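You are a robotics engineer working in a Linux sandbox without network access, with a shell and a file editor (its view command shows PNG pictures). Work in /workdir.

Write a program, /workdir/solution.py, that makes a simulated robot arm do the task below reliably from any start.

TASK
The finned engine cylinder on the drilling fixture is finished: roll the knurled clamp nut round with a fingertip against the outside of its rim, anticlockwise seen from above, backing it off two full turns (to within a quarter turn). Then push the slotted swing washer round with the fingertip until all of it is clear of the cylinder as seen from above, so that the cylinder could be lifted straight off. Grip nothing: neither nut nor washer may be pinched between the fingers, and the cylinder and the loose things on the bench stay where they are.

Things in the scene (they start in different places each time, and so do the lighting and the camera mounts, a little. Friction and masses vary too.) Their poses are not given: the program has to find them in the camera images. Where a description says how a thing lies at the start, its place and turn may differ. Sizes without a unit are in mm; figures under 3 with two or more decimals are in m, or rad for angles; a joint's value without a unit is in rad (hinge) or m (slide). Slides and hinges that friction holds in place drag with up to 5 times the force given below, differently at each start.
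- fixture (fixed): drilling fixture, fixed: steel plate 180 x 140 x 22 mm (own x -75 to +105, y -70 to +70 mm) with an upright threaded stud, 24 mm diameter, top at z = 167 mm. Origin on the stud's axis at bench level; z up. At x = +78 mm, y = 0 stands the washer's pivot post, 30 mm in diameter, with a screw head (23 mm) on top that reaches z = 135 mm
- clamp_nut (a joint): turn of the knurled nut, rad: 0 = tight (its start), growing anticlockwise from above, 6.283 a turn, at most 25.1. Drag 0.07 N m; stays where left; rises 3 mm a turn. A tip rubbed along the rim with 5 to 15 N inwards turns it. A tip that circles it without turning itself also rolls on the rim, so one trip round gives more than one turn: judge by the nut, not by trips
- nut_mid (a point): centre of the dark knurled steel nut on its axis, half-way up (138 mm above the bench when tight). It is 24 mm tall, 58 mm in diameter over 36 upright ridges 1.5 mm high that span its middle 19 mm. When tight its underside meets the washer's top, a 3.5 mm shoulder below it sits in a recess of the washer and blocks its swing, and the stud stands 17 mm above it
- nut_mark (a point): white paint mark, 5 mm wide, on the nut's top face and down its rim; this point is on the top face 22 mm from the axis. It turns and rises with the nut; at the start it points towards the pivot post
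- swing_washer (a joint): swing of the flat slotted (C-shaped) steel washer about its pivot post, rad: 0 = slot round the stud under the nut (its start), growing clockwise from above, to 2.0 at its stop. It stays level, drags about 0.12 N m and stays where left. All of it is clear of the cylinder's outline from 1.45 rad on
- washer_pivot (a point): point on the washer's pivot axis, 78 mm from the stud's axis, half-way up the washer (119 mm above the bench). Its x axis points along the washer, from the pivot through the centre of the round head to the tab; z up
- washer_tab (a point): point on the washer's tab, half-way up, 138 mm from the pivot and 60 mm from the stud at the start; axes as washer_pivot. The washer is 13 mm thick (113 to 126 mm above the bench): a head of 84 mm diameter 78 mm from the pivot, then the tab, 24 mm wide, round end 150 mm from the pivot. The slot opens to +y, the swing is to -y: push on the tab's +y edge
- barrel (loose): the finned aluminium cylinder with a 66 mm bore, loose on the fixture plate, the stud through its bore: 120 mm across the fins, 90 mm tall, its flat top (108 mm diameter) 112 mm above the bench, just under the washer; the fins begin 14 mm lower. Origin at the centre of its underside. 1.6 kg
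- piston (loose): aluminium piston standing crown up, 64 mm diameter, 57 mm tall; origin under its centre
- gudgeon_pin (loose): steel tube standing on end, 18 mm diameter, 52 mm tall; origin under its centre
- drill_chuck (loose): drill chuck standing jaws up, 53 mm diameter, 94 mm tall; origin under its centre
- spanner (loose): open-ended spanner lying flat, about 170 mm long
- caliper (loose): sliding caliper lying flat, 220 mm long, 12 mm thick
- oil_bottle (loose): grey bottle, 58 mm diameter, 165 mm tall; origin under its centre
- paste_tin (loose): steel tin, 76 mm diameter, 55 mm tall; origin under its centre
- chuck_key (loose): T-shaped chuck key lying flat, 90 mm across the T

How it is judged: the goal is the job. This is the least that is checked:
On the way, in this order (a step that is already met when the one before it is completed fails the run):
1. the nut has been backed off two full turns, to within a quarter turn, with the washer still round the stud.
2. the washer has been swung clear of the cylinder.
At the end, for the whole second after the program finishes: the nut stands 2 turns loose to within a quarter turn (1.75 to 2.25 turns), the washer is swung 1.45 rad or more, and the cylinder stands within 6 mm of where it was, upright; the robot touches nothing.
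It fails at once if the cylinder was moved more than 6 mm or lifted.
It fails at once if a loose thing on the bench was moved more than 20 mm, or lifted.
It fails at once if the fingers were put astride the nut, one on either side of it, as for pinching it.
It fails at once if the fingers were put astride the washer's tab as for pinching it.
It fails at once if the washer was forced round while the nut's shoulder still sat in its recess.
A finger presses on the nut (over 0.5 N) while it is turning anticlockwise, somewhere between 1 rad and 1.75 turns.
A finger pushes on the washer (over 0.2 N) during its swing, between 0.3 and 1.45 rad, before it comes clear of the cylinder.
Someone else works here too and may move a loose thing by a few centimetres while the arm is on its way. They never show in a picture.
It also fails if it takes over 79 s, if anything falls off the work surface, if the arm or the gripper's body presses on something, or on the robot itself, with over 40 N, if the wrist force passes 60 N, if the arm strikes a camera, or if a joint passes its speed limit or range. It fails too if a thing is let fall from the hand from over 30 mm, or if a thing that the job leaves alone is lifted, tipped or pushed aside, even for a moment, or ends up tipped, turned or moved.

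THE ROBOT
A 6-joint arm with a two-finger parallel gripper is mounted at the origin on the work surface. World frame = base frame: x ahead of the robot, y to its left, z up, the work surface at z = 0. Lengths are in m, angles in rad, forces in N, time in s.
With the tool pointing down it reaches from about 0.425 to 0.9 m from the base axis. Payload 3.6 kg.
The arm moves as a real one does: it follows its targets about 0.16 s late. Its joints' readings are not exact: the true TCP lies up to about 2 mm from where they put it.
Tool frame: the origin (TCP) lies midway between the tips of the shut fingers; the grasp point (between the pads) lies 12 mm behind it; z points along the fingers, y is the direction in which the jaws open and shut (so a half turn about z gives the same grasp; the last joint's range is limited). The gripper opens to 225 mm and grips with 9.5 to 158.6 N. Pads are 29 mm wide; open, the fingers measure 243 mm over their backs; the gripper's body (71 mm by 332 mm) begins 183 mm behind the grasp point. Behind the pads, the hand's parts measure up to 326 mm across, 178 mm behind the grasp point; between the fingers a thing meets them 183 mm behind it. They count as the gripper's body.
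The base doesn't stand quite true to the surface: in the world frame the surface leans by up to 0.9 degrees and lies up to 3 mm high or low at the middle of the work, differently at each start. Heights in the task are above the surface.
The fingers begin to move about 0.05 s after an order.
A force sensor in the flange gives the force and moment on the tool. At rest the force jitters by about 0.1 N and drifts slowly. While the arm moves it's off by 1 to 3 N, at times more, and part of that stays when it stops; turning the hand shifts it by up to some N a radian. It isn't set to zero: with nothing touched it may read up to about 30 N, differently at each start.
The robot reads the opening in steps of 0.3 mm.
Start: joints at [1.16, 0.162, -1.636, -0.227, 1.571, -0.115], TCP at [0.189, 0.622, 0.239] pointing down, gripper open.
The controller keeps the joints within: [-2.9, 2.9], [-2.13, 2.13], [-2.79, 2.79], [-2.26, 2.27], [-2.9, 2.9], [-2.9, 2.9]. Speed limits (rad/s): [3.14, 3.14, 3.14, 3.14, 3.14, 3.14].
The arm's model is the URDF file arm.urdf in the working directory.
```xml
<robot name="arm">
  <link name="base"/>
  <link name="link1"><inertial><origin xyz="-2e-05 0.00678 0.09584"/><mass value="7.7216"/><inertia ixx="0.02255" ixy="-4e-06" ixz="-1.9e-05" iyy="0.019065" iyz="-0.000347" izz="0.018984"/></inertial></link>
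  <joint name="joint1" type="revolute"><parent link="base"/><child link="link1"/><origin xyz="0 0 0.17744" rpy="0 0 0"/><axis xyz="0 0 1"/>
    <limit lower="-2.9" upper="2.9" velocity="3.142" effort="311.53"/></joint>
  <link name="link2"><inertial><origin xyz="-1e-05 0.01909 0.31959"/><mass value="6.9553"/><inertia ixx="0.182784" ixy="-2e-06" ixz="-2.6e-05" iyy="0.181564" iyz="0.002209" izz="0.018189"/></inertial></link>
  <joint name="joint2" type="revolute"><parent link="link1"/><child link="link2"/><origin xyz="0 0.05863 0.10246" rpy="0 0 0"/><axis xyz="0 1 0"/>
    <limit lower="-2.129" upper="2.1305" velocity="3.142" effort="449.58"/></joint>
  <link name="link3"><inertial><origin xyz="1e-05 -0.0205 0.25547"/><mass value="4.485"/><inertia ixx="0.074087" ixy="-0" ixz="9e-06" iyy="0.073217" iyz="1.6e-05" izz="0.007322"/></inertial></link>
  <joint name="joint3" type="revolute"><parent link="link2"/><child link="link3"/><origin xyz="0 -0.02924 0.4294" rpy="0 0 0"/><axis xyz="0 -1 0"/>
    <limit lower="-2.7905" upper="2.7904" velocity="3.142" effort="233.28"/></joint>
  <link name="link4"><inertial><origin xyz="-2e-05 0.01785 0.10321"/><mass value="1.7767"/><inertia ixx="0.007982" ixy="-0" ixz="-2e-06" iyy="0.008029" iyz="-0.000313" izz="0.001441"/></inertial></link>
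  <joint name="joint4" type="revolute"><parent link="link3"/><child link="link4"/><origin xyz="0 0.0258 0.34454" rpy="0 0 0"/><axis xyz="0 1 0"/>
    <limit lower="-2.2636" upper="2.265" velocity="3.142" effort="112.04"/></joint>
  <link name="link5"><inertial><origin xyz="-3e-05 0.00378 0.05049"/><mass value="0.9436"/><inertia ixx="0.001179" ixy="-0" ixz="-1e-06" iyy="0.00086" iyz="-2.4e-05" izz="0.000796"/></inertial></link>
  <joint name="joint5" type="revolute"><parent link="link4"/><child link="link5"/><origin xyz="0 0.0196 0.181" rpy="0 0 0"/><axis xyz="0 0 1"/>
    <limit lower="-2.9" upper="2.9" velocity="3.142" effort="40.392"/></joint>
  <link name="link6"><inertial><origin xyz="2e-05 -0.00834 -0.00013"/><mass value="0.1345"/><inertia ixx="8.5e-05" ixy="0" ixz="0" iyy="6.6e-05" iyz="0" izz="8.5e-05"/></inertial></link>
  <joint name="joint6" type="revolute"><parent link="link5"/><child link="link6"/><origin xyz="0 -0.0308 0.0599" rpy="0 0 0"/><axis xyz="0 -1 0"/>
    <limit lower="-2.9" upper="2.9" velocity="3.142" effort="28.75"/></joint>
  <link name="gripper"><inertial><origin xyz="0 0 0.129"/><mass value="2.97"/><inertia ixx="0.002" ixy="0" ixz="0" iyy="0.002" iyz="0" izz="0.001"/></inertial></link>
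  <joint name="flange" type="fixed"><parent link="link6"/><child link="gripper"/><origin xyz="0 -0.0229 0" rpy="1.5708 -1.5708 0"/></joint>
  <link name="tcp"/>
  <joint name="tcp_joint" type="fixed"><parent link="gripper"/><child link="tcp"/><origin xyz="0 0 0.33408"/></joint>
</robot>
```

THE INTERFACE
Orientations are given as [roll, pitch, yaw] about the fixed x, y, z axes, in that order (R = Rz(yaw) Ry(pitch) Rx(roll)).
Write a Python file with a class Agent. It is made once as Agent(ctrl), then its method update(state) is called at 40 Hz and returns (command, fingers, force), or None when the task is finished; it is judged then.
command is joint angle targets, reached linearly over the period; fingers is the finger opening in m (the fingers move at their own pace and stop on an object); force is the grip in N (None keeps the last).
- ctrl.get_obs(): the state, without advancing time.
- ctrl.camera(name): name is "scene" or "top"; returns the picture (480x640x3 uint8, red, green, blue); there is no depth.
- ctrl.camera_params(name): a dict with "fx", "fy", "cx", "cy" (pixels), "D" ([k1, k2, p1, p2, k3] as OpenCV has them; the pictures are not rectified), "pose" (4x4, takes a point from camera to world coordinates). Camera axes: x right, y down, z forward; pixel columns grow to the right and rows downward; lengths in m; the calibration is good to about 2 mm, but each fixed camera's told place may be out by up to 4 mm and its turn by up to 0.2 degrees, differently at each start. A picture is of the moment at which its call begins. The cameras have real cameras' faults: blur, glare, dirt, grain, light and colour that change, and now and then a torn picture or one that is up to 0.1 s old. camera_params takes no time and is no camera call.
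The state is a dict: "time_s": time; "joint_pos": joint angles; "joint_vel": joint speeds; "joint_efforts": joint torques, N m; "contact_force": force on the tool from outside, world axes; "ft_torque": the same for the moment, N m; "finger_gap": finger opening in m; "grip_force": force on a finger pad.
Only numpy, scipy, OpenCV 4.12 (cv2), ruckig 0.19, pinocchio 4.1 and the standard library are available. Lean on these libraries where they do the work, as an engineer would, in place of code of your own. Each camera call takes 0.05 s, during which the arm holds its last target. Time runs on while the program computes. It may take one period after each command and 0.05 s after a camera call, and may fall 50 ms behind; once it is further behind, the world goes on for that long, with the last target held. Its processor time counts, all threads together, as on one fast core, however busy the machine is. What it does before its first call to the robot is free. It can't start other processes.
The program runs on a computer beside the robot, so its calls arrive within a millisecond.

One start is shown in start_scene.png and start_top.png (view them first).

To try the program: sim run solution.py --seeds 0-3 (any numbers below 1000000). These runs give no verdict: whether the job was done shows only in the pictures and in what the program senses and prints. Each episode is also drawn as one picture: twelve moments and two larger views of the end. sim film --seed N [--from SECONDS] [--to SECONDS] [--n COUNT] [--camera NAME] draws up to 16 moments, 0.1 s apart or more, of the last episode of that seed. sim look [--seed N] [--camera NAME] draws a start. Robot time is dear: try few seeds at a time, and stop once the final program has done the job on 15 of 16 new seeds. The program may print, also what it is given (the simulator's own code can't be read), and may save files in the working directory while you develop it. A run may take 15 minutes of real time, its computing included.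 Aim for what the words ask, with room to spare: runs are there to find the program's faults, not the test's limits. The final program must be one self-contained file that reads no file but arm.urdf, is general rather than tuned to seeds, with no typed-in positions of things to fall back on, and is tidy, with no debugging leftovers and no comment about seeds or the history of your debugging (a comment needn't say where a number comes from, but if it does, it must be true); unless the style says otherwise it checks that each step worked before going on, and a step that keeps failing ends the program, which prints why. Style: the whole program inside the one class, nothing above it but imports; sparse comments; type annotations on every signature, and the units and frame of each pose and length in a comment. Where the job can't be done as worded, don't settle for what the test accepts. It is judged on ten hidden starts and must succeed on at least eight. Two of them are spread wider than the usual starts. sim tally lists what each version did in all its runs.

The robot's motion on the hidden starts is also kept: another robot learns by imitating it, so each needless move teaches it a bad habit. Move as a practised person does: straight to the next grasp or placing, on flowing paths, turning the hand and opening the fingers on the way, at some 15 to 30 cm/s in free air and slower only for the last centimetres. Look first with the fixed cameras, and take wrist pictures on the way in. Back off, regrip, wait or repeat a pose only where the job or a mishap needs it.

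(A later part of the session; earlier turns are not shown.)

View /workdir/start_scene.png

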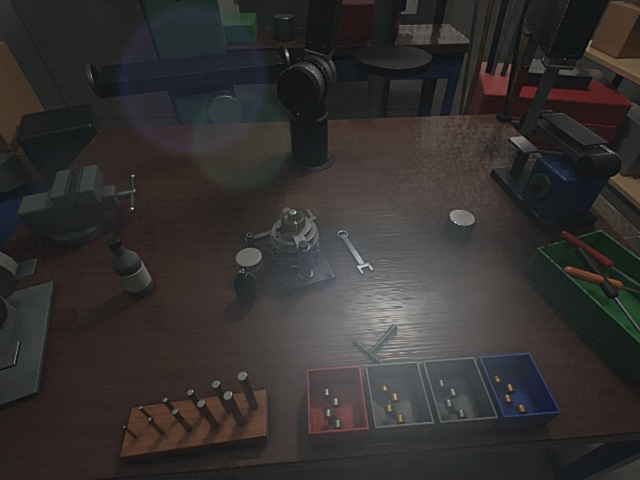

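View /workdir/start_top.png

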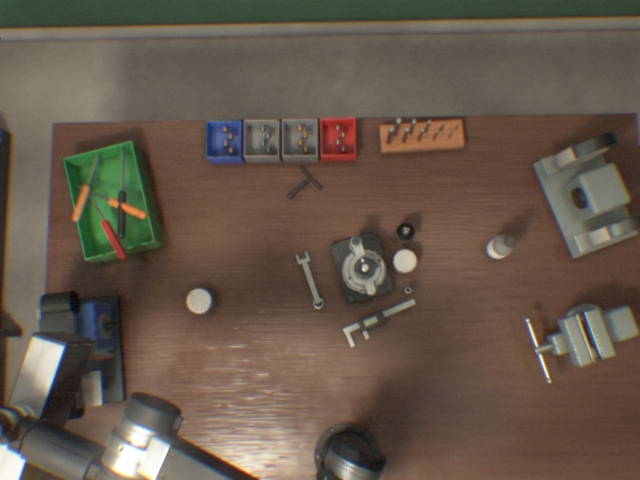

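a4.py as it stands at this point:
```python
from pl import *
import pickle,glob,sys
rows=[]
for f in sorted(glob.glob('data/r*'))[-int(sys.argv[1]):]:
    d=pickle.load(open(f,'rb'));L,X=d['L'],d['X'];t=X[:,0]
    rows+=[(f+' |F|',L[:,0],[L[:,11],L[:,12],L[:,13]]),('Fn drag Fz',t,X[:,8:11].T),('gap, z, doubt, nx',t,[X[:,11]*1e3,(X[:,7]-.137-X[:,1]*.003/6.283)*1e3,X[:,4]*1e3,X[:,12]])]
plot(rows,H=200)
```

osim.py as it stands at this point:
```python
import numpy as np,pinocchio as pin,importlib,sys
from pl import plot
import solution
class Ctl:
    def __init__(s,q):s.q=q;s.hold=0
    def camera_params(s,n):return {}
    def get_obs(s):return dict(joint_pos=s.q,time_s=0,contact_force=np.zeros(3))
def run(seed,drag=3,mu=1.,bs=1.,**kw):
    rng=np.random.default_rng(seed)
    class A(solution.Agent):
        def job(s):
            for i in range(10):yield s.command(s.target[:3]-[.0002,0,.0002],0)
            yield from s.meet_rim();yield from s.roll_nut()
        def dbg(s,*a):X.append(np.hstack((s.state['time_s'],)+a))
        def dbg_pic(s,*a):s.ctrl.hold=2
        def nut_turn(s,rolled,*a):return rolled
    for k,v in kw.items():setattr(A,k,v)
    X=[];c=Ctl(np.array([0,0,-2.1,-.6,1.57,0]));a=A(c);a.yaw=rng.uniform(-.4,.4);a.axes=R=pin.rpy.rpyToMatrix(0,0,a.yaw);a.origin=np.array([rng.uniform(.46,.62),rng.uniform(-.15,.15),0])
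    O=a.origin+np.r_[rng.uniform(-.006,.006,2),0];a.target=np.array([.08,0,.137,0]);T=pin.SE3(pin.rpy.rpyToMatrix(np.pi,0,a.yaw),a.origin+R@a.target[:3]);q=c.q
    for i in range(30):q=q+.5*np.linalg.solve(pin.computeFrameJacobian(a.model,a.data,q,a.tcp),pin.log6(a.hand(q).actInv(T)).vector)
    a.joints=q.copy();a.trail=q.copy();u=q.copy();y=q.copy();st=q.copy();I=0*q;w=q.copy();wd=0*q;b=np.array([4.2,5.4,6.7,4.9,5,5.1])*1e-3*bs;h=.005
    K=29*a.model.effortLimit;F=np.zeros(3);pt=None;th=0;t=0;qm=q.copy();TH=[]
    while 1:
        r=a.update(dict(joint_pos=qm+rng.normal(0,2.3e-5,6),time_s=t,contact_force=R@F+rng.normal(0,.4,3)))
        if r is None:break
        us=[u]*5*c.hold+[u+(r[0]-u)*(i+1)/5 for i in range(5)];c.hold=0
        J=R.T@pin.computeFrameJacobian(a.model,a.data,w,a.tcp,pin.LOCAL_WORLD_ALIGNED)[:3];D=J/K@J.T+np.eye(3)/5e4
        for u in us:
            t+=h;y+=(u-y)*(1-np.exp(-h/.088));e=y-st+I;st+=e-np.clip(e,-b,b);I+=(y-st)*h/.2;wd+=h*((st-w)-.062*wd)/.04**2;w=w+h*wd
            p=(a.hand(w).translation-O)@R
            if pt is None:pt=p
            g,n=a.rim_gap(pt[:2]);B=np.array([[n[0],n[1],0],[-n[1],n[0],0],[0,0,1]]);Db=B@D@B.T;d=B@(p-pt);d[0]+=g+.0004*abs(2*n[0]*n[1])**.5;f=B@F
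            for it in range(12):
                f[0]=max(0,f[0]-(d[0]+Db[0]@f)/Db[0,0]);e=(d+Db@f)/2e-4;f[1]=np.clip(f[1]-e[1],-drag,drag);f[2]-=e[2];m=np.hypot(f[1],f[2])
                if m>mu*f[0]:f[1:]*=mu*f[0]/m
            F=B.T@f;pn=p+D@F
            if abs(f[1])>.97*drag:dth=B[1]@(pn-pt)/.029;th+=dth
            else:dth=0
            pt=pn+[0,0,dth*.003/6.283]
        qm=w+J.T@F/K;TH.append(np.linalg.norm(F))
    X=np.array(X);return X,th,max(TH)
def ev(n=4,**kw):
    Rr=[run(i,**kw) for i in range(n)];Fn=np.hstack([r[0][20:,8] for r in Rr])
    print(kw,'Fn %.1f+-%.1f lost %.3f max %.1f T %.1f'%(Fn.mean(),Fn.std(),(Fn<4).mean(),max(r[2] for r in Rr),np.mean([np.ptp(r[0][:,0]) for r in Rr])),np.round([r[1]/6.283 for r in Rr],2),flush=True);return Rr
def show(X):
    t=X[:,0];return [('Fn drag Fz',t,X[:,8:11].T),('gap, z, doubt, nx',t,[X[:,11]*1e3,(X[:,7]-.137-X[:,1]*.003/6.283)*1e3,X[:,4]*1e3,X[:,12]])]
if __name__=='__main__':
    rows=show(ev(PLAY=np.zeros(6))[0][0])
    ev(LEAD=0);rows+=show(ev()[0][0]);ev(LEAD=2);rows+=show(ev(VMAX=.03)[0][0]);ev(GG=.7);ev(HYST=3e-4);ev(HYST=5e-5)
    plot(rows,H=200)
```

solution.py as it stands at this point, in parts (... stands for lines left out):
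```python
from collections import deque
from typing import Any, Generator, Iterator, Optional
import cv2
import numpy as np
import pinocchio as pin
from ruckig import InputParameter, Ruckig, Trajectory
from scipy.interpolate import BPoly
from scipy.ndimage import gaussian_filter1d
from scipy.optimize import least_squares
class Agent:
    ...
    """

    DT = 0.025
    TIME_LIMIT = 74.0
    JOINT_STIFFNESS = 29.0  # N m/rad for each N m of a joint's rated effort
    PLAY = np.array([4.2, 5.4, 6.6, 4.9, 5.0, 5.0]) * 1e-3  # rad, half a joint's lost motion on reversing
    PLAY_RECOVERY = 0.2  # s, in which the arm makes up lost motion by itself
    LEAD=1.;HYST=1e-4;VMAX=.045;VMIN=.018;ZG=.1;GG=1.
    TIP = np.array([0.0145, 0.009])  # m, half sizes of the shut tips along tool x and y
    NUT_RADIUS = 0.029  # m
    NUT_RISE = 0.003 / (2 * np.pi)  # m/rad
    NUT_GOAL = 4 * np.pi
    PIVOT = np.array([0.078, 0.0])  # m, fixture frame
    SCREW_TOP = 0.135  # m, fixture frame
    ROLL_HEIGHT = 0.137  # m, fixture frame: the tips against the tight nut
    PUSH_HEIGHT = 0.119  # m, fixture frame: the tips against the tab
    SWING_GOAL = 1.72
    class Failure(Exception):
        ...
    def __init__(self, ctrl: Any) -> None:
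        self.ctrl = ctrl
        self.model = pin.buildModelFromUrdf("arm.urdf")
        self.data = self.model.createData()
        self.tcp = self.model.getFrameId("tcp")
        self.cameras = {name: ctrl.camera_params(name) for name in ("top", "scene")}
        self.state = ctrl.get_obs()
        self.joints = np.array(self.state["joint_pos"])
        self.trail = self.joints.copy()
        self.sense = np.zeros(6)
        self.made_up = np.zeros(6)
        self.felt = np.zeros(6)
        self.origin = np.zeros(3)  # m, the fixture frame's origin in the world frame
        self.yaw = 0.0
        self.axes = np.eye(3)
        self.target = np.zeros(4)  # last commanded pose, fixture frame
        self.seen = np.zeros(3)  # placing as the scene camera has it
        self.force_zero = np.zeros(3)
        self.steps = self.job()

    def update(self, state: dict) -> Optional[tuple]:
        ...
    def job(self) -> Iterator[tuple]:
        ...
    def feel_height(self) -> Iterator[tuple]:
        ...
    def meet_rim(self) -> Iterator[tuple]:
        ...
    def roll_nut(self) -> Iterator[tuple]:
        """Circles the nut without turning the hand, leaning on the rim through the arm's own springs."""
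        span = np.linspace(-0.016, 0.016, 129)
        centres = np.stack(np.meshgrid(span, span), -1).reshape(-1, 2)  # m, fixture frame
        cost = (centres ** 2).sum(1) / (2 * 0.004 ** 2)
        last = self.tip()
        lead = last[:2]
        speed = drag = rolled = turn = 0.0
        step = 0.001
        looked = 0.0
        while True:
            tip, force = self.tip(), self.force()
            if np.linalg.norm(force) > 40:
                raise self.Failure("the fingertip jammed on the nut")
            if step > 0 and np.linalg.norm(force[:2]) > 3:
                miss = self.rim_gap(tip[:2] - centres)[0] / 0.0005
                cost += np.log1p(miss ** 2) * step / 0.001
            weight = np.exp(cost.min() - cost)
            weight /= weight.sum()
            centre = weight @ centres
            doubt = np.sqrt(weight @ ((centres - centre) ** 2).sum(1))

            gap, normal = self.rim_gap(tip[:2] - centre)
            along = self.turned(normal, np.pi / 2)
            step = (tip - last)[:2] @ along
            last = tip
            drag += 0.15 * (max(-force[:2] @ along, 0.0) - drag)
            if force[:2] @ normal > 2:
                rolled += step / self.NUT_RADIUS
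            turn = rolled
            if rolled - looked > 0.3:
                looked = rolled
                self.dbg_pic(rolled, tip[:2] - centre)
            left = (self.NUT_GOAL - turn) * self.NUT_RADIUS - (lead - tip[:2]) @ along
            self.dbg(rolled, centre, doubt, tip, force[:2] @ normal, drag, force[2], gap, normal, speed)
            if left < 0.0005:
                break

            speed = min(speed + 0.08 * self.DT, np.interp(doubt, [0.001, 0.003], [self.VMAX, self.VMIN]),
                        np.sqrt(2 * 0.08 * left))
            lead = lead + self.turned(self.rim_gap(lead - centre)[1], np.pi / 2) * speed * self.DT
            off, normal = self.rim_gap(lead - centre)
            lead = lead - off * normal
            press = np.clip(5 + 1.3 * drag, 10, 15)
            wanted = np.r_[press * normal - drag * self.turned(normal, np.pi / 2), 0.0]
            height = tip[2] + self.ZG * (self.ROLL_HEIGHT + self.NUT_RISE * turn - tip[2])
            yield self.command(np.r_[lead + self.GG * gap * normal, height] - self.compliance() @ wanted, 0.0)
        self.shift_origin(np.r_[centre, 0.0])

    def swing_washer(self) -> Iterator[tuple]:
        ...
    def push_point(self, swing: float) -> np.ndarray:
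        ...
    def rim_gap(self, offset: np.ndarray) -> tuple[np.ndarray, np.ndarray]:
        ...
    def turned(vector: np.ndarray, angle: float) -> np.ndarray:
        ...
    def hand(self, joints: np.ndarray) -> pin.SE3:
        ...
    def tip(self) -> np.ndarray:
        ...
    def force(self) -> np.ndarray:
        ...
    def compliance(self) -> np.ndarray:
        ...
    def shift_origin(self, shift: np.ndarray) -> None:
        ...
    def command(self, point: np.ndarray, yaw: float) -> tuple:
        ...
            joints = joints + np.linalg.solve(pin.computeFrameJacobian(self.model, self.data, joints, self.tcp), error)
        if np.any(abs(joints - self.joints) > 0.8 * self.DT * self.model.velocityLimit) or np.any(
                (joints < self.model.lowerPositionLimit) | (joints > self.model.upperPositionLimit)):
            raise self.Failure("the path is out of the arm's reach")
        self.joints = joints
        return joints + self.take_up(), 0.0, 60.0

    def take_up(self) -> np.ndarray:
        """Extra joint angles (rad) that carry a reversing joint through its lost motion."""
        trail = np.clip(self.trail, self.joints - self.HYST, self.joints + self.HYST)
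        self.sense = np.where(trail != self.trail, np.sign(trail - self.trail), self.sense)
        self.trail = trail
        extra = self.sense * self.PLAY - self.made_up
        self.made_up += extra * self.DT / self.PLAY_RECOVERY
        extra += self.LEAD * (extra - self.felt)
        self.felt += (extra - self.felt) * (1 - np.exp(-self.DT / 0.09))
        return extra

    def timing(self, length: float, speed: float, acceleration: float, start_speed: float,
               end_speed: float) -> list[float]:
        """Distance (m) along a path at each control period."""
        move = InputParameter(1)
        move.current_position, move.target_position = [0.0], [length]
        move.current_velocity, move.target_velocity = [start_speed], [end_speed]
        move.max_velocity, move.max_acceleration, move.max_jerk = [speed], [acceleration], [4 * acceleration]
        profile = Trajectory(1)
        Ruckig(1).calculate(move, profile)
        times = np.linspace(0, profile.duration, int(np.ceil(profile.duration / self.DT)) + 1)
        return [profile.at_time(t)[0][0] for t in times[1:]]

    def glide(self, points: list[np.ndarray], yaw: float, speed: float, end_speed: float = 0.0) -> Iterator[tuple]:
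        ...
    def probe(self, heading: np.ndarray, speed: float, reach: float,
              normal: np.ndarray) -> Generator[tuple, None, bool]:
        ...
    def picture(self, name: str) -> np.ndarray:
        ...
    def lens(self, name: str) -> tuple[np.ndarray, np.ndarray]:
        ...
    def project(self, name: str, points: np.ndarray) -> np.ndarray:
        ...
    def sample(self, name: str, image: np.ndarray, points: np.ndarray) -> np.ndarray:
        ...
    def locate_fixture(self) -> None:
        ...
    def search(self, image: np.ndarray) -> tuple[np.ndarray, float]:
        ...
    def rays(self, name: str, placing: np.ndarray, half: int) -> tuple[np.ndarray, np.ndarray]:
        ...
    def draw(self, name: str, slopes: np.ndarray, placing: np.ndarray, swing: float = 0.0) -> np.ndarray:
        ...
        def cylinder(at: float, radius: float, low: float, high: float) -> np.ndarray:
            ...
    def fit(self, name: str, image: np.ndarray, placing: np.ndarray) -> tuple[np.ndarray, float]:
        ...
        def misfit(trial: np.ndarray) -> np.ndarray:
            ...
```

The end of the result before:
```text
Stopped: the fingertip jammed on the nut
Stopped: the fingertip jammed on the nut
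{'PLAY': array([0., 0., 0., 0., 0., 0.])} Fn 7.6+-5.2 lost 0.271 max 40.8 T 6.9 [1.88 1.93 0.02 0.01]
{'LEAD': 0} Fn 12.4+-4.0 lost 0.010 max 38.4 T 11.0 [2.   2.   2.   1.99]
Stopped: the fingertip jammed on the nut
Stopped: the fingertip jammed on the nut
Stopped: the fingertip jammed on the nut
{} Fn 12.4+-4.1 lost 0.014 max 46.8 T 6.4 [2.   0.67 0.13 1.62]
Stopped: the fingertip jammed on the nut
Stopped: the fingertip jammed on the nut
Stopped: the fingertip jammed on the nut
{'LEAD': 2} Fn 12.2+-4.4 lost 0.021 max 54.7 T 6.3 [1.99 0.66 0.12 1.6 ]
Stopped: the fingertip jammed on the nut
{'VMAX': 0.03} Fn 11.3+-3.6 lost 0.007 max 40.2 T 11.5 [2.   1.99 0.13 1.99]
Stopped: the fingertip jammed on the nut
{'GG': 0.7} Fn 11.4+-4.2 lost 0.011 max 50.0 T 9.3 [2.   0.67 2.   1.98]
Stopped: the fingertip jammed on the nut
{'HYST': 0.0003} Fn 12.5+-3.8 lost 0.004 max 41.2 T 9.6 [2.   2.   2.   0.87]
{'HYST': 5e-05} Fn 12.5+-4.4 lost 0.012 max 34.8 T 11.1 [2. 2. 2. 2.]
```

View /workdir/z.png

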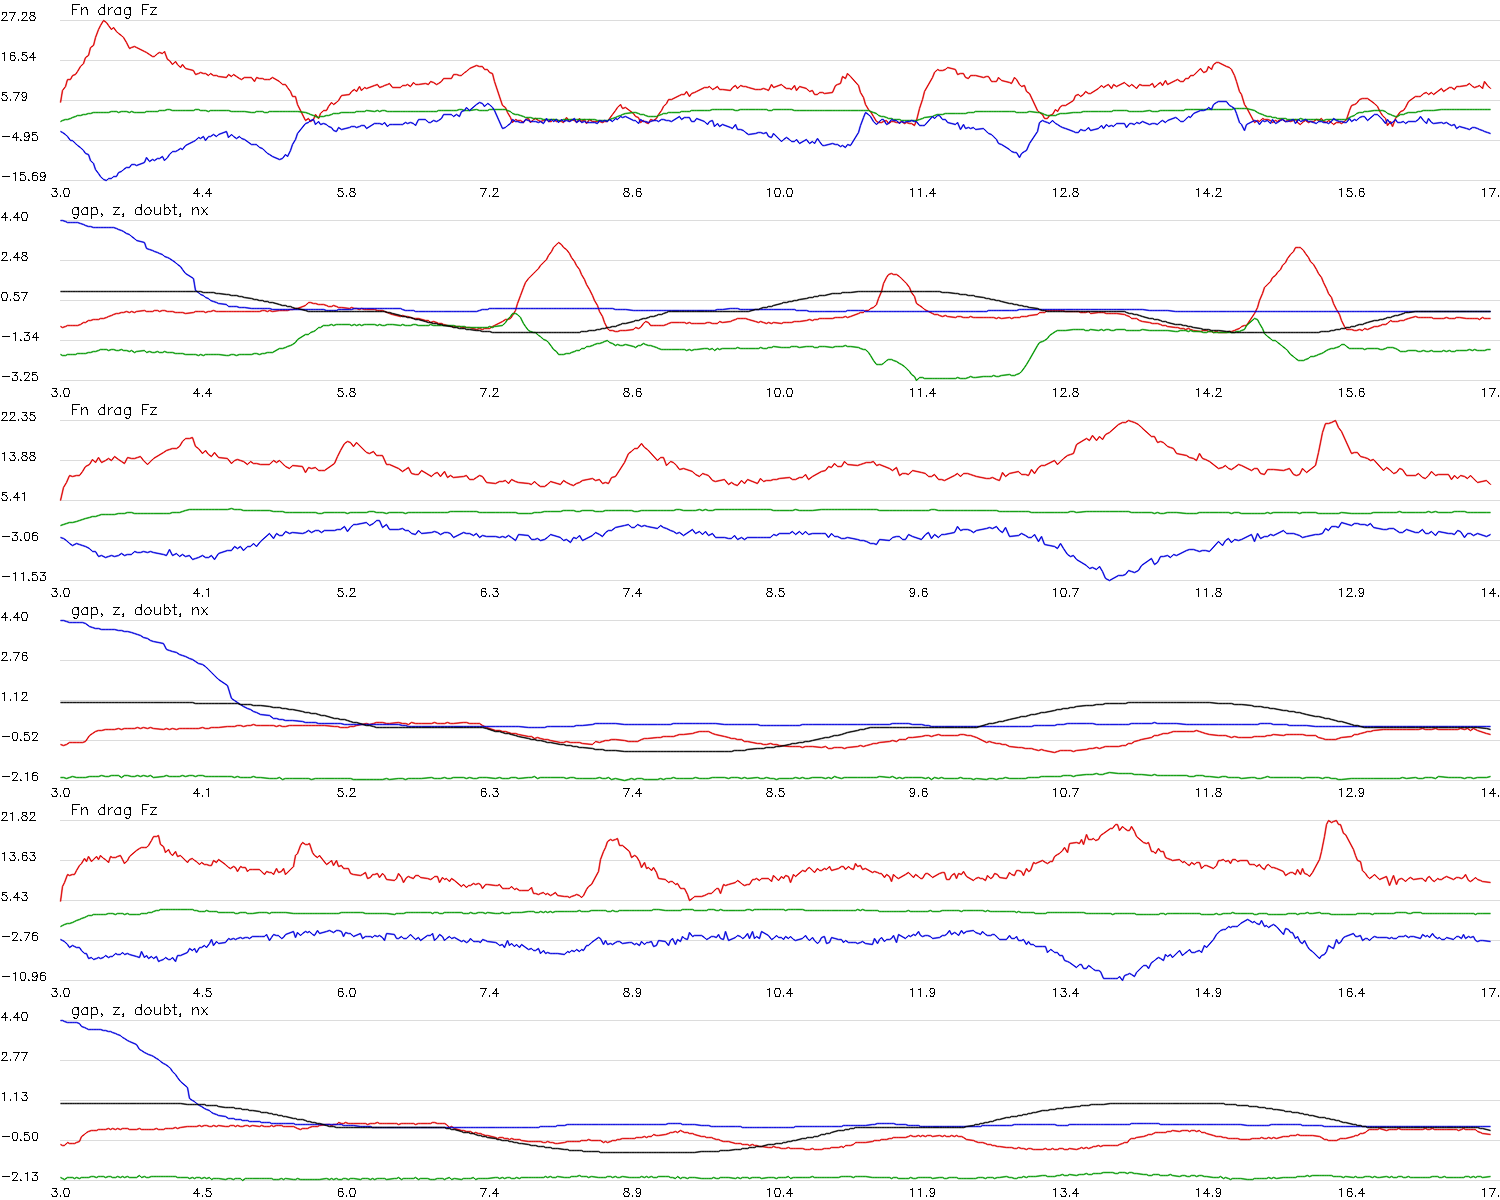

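```bash
cd /workdir; cat > o2.py <<'E'
from osim import *
rows=[]
for i in(1,2,3):
    X=run(i)[0];rows+=show(X)+[('centre',X[:,0],X[:,2:4].T*1e3)]
plot(rows,H=150)
E
OMP_NUM_THREADS=1 python3 o2.py
```

View /workdir/z.png

```text
Stopped: the fingertip jammed on the nut
Stopped: the fingertip jammed on the nut
Stopped: the fingertip jammed on the nut
```

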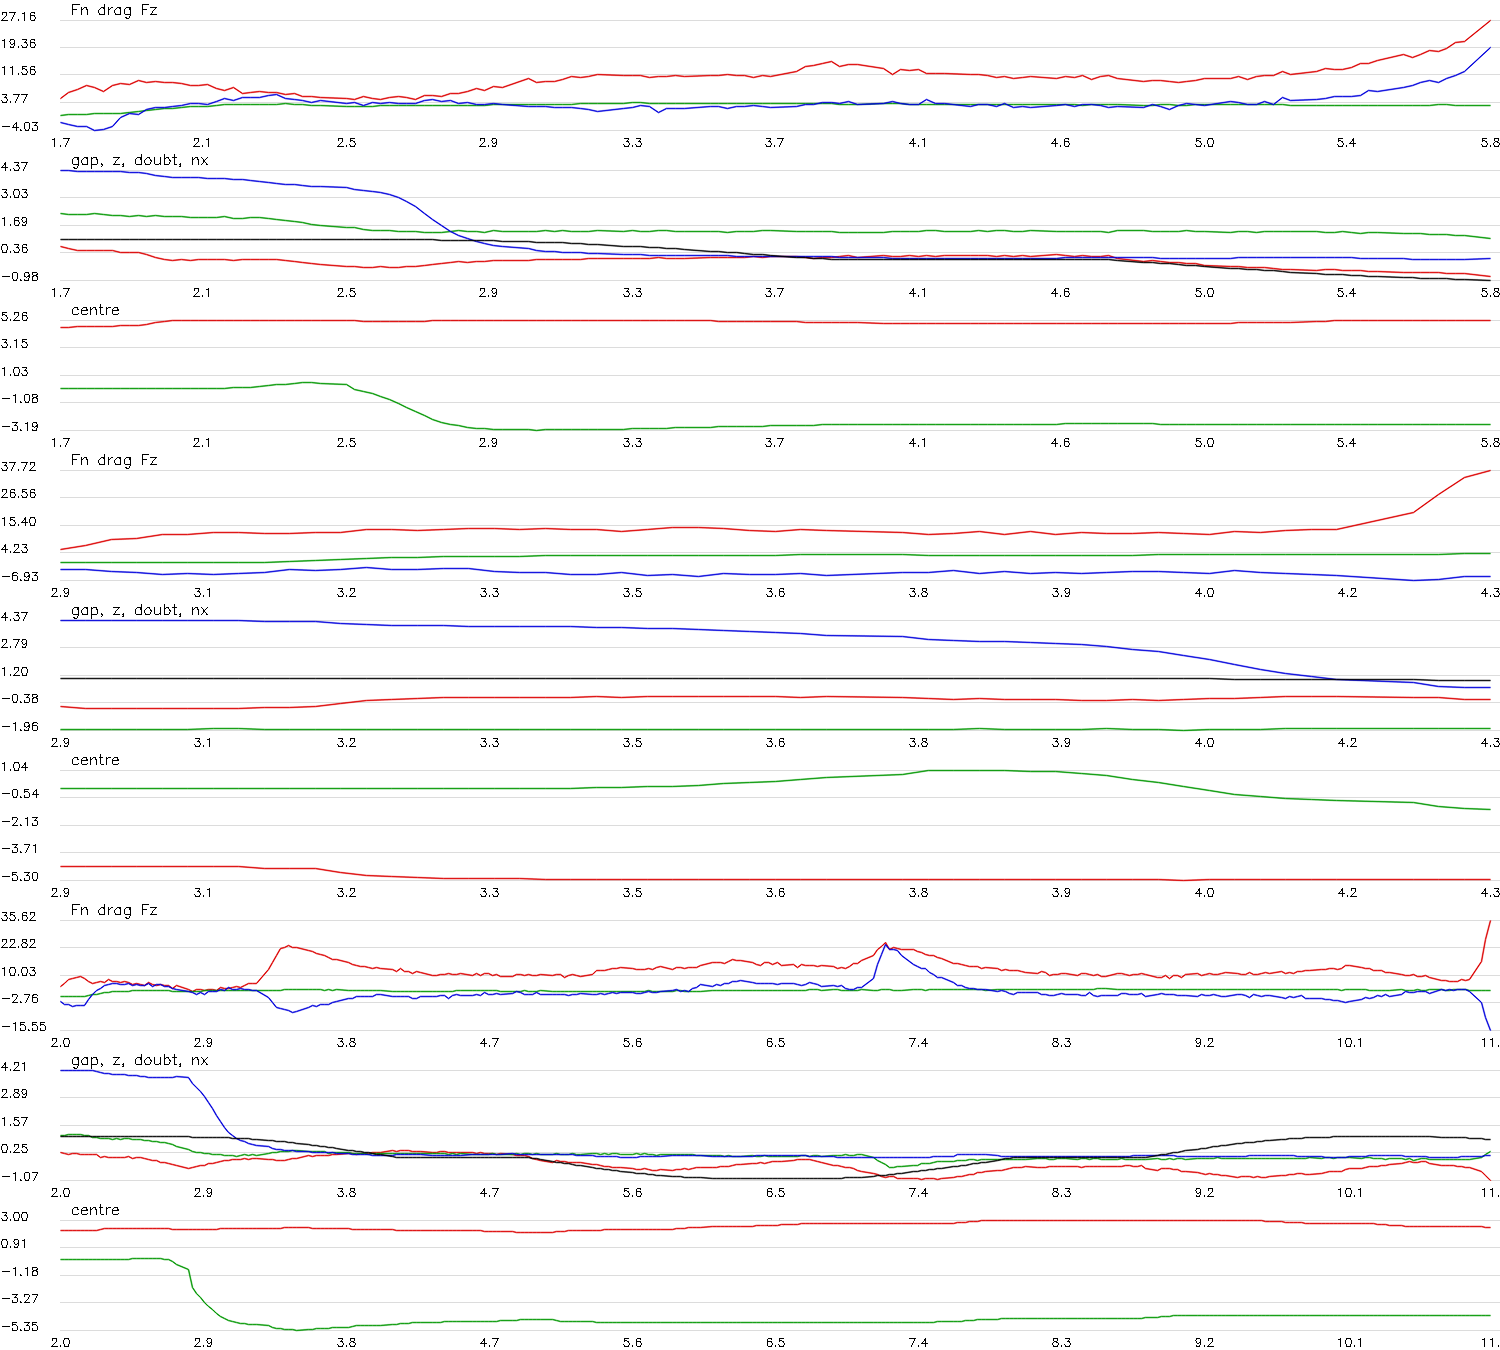

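```bash
cd /workdir; python3 - <<'E'
s=open('solution.py').read()
a=s.index('    def take_up');b=s.index('    def timing')
s=s[:a]+'''    def take_up(self) -> np.ndarray:
        """Extra joint angles (rad) that carry a reversing joint through its lost motion."""
        for _ in range(round((self.state["time_s"] - self.clock) / self.DT)):
            self.felt += (self.extra - self.felt) * (1 - np.exp(-self.DT / 0.09))
            self.made_up += self.felt * self.DT / self.PLAY_RECOVERY
        self.clock = self.state["time_s"]
        self.smooth += (self.joints - self.smooth) * self.SM
        trail = np.clip(self.trail, self.smooth - self.HYST, self.smooth + self.HYST)
        self.sense = np.where(trail != self.trail, np.sign(trail - self.trail), self.sense)
        self.trail = trail
        short = self.sense * self.PLAY - self.made_up - self.felt
        self.extra = self.felt * (1 - 0.09 / self.PLAY_RECOVERY) + self.LEAD * short
        return self.extra

'''+s[b:]
s=s.replace("        self.felt = np.zeros(6)\n","        self.felt = np.zeros(6)\n        self.extra = np.zeros(6)\n        self.smooth = self.joints.copy()\n        self.clock = self.state['time_s']\n").replace("LEAD=1.;","LEAD=1.5;SM=1.;ZC=5e-5;")
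s=s.replace("if rolled - looked > 0.3:","if rolled - looked > 0.3 and abs(self.extra[:4]).max() < 0.002:")
s=s.replace("self.ZG * (self.ROLL_HEIGHT + self.NUT_RISE * turn - tip[2])","self.ZG * (level + self.NUT_RISE * turn - tip[2])").replace("        lead = last[:2]\n","        lead, level = last[:2], last[2]\n")
s=s.replace("miss = self.rim_gap(tip[:2] - centres)[0] / 0.0005","miss = (self.rim_gap(tip[:2] - centres)[0] + np.linalg.norm(force[:2]) / 5e4) / 0.0005")
open('solution.py','w').write(s)
s=open('osim.py').read().replace("a.trail=q.copy();","a.trail=q.copy();a.smooth=q.copy();")
open('osim.py','w').write(s)
E
cat > o2.py <<'E'
from osim import *
from multiprocessing import Pool
def f(kw):return ev(6,**kw)[3][0]
O=[{},dict(LEAD=1),dict(LEAD=2.5),dict(SM=.4),dict(SM=.4,LEAD=2.5),dict(SM=.25,LEAD=2.5),dict(HYST=3e-4),dict(HYST=5e-5),dict(VMAX=.03),dict(GG=.7),dict(bs=.9),dict(bs=1.1)]
R=Pool(4).map(f,O)
plot(show(R[0])+show(R[4])+show(R[8]),H=200)
E
OMP_NUM_THREADS=1 python3 o2.py
```

View /workdir/z.png

```text
{'LEAD': 1} Fn 11.2+-2.6 lost 0.004 max 25.7 T 10.7 [1.99 2.   2.   2.   2.   2.  ]
{} Fn 11.1+-2.7 lost 0.011 max 25.8 T 10.8 [2.   2.   2.   2.   1.99 2.  ]
{'SM': 0.4} Fn 11.1+-2.7 lost 0.012 max 25.6 T 10.8 [2.   1.99 2.   1.98 2.   1.99]
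{'LEAD': 2.5} Fn 11.2+-3.3 lost 0.025 max 31.0 T 10.9 [2.   1.97 1.98 1.99 1.97 1.99]
{'SM': 0.4, 'LEAD': 2.5} Fn 11.3+-2.9 lost 0.017 max 25.7 T 10.9 [2.   1.98 1.98 2.   1.98 1.99]
{'HYST': 0.0003} Fn 11.1+-2.7 lost 0.013 max 24.9 T 10.8 [2.   1.99 2.   2.   1.99 2.  ]
{'SM': 0.25, 'LEAD': 2.5} Fn 10.9+-3.0 lost 0.029 max 25.3 T 11.0 [1.98 1.99 1.99 1.99 1.97 2.  ]
{'HYST': 5e-05} Fn 11.5+-3.0 lost 0.014 max 26.4 T 10.8 [2.   2.   1.98 2.   1.98 2.  ]
{'bs': 0.9} Fn 11.8+-3.4 lost 0.018 max 28.0 T 10.8 [2.   2.   2.   1.99 2.   2.  ]
{'GG': 0.7} Fn 9.4+-2.3 lost 0.032 max 18.9 T 10.9 [2.   2.   1.99 1.98 1.99 1.99]
{'bs': 1.1} Fn 10.7+-2.6 lost 0.015 max 25.9 T 10.8 [2.   2.   1.99 1.99 1.99 2.  ]
{'VMAX': 0.03} Fn 10.6+-2.0 lost 0.009 max 21.4 T 14.7 [2.   1.97 1.99 1.99 1.99 1.99]
```

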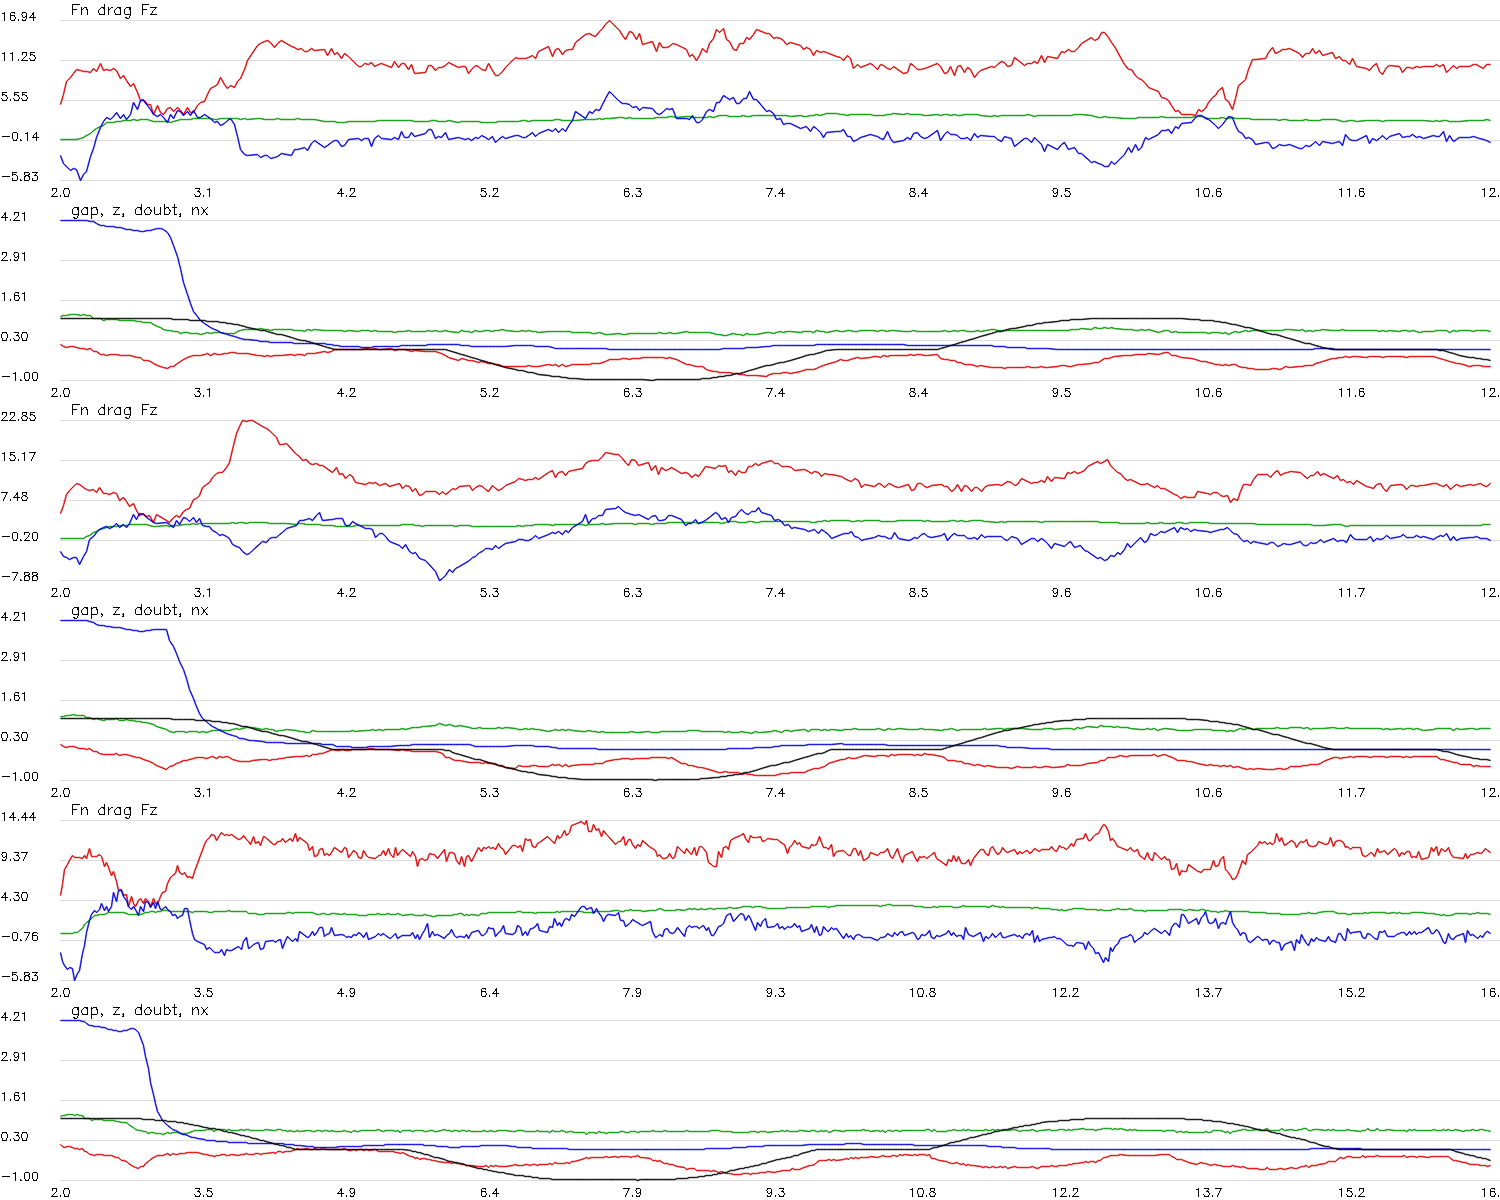

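```bash
cd /workdir; sed -i 's/LEAD=1.5;/LEAD=1.;/; s/HYST=1e-4;VMAX=.045/HYST=1.5e-4;VMAX=.04/' solution.py; cat solution.py wrap.py > dbg.py; sim run dbg.py --seeds 1-3; python3 a4.py 3
```

View /workdir/z.png

```text
seed 1: ran (26.52 s, 0.23 s of it while the program computed)
  peaks (forces smoothed over 0.04 s; joint_speed as a share of its limit): {'wrist_N': 36.47, 'joint_speed': 0.41}
  printed:
    data/r1799224430657022756.pkl yaw 0.35 origin [ 0.4701  0.1592 -0.0005] top err [-4.5 10.1] scene err [1.  2.2] dyaw -0.004
seed 2: ran (26.71 s, 0.26 s of it while the program computed)
  peaks (forces smoothed over 0.04 s; joint_speed as a share of its limit): {'wrist_N': 29.77, 'joint_speed': 0.39}
  printed:
    data/r1799224430662635646.pkl yaw -0.33 origin [ 0.5535 -0.1054 -0.0021] top err [6.9 3.4] scene err [3.3 4.3] dyaw 0.004
seed 3: ran (27.18 s, 0.23 s of it while the program computed)
  peaks (forces smoothed over 0.04 s; joint_speed as a share of its limit): {'wrist_N': 29.55, 'joint_speed': 0.4}
  printed:
    data/r1799224430641829207.pkl yaw 0.06 origin [ 0.5702 -0.0966 -0.0014] top err [ 1.  -0.9] scene err [1.5 2.1] dyaw -0.032
seed 1 drawn, picture: /workdir/pics/film_24_1.png
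seed 2 drawn, picture: /workdir/pics/film_24_2.png
seed 3 drawn, picture: /workdir/pics/film_24_3.png
3 run
```

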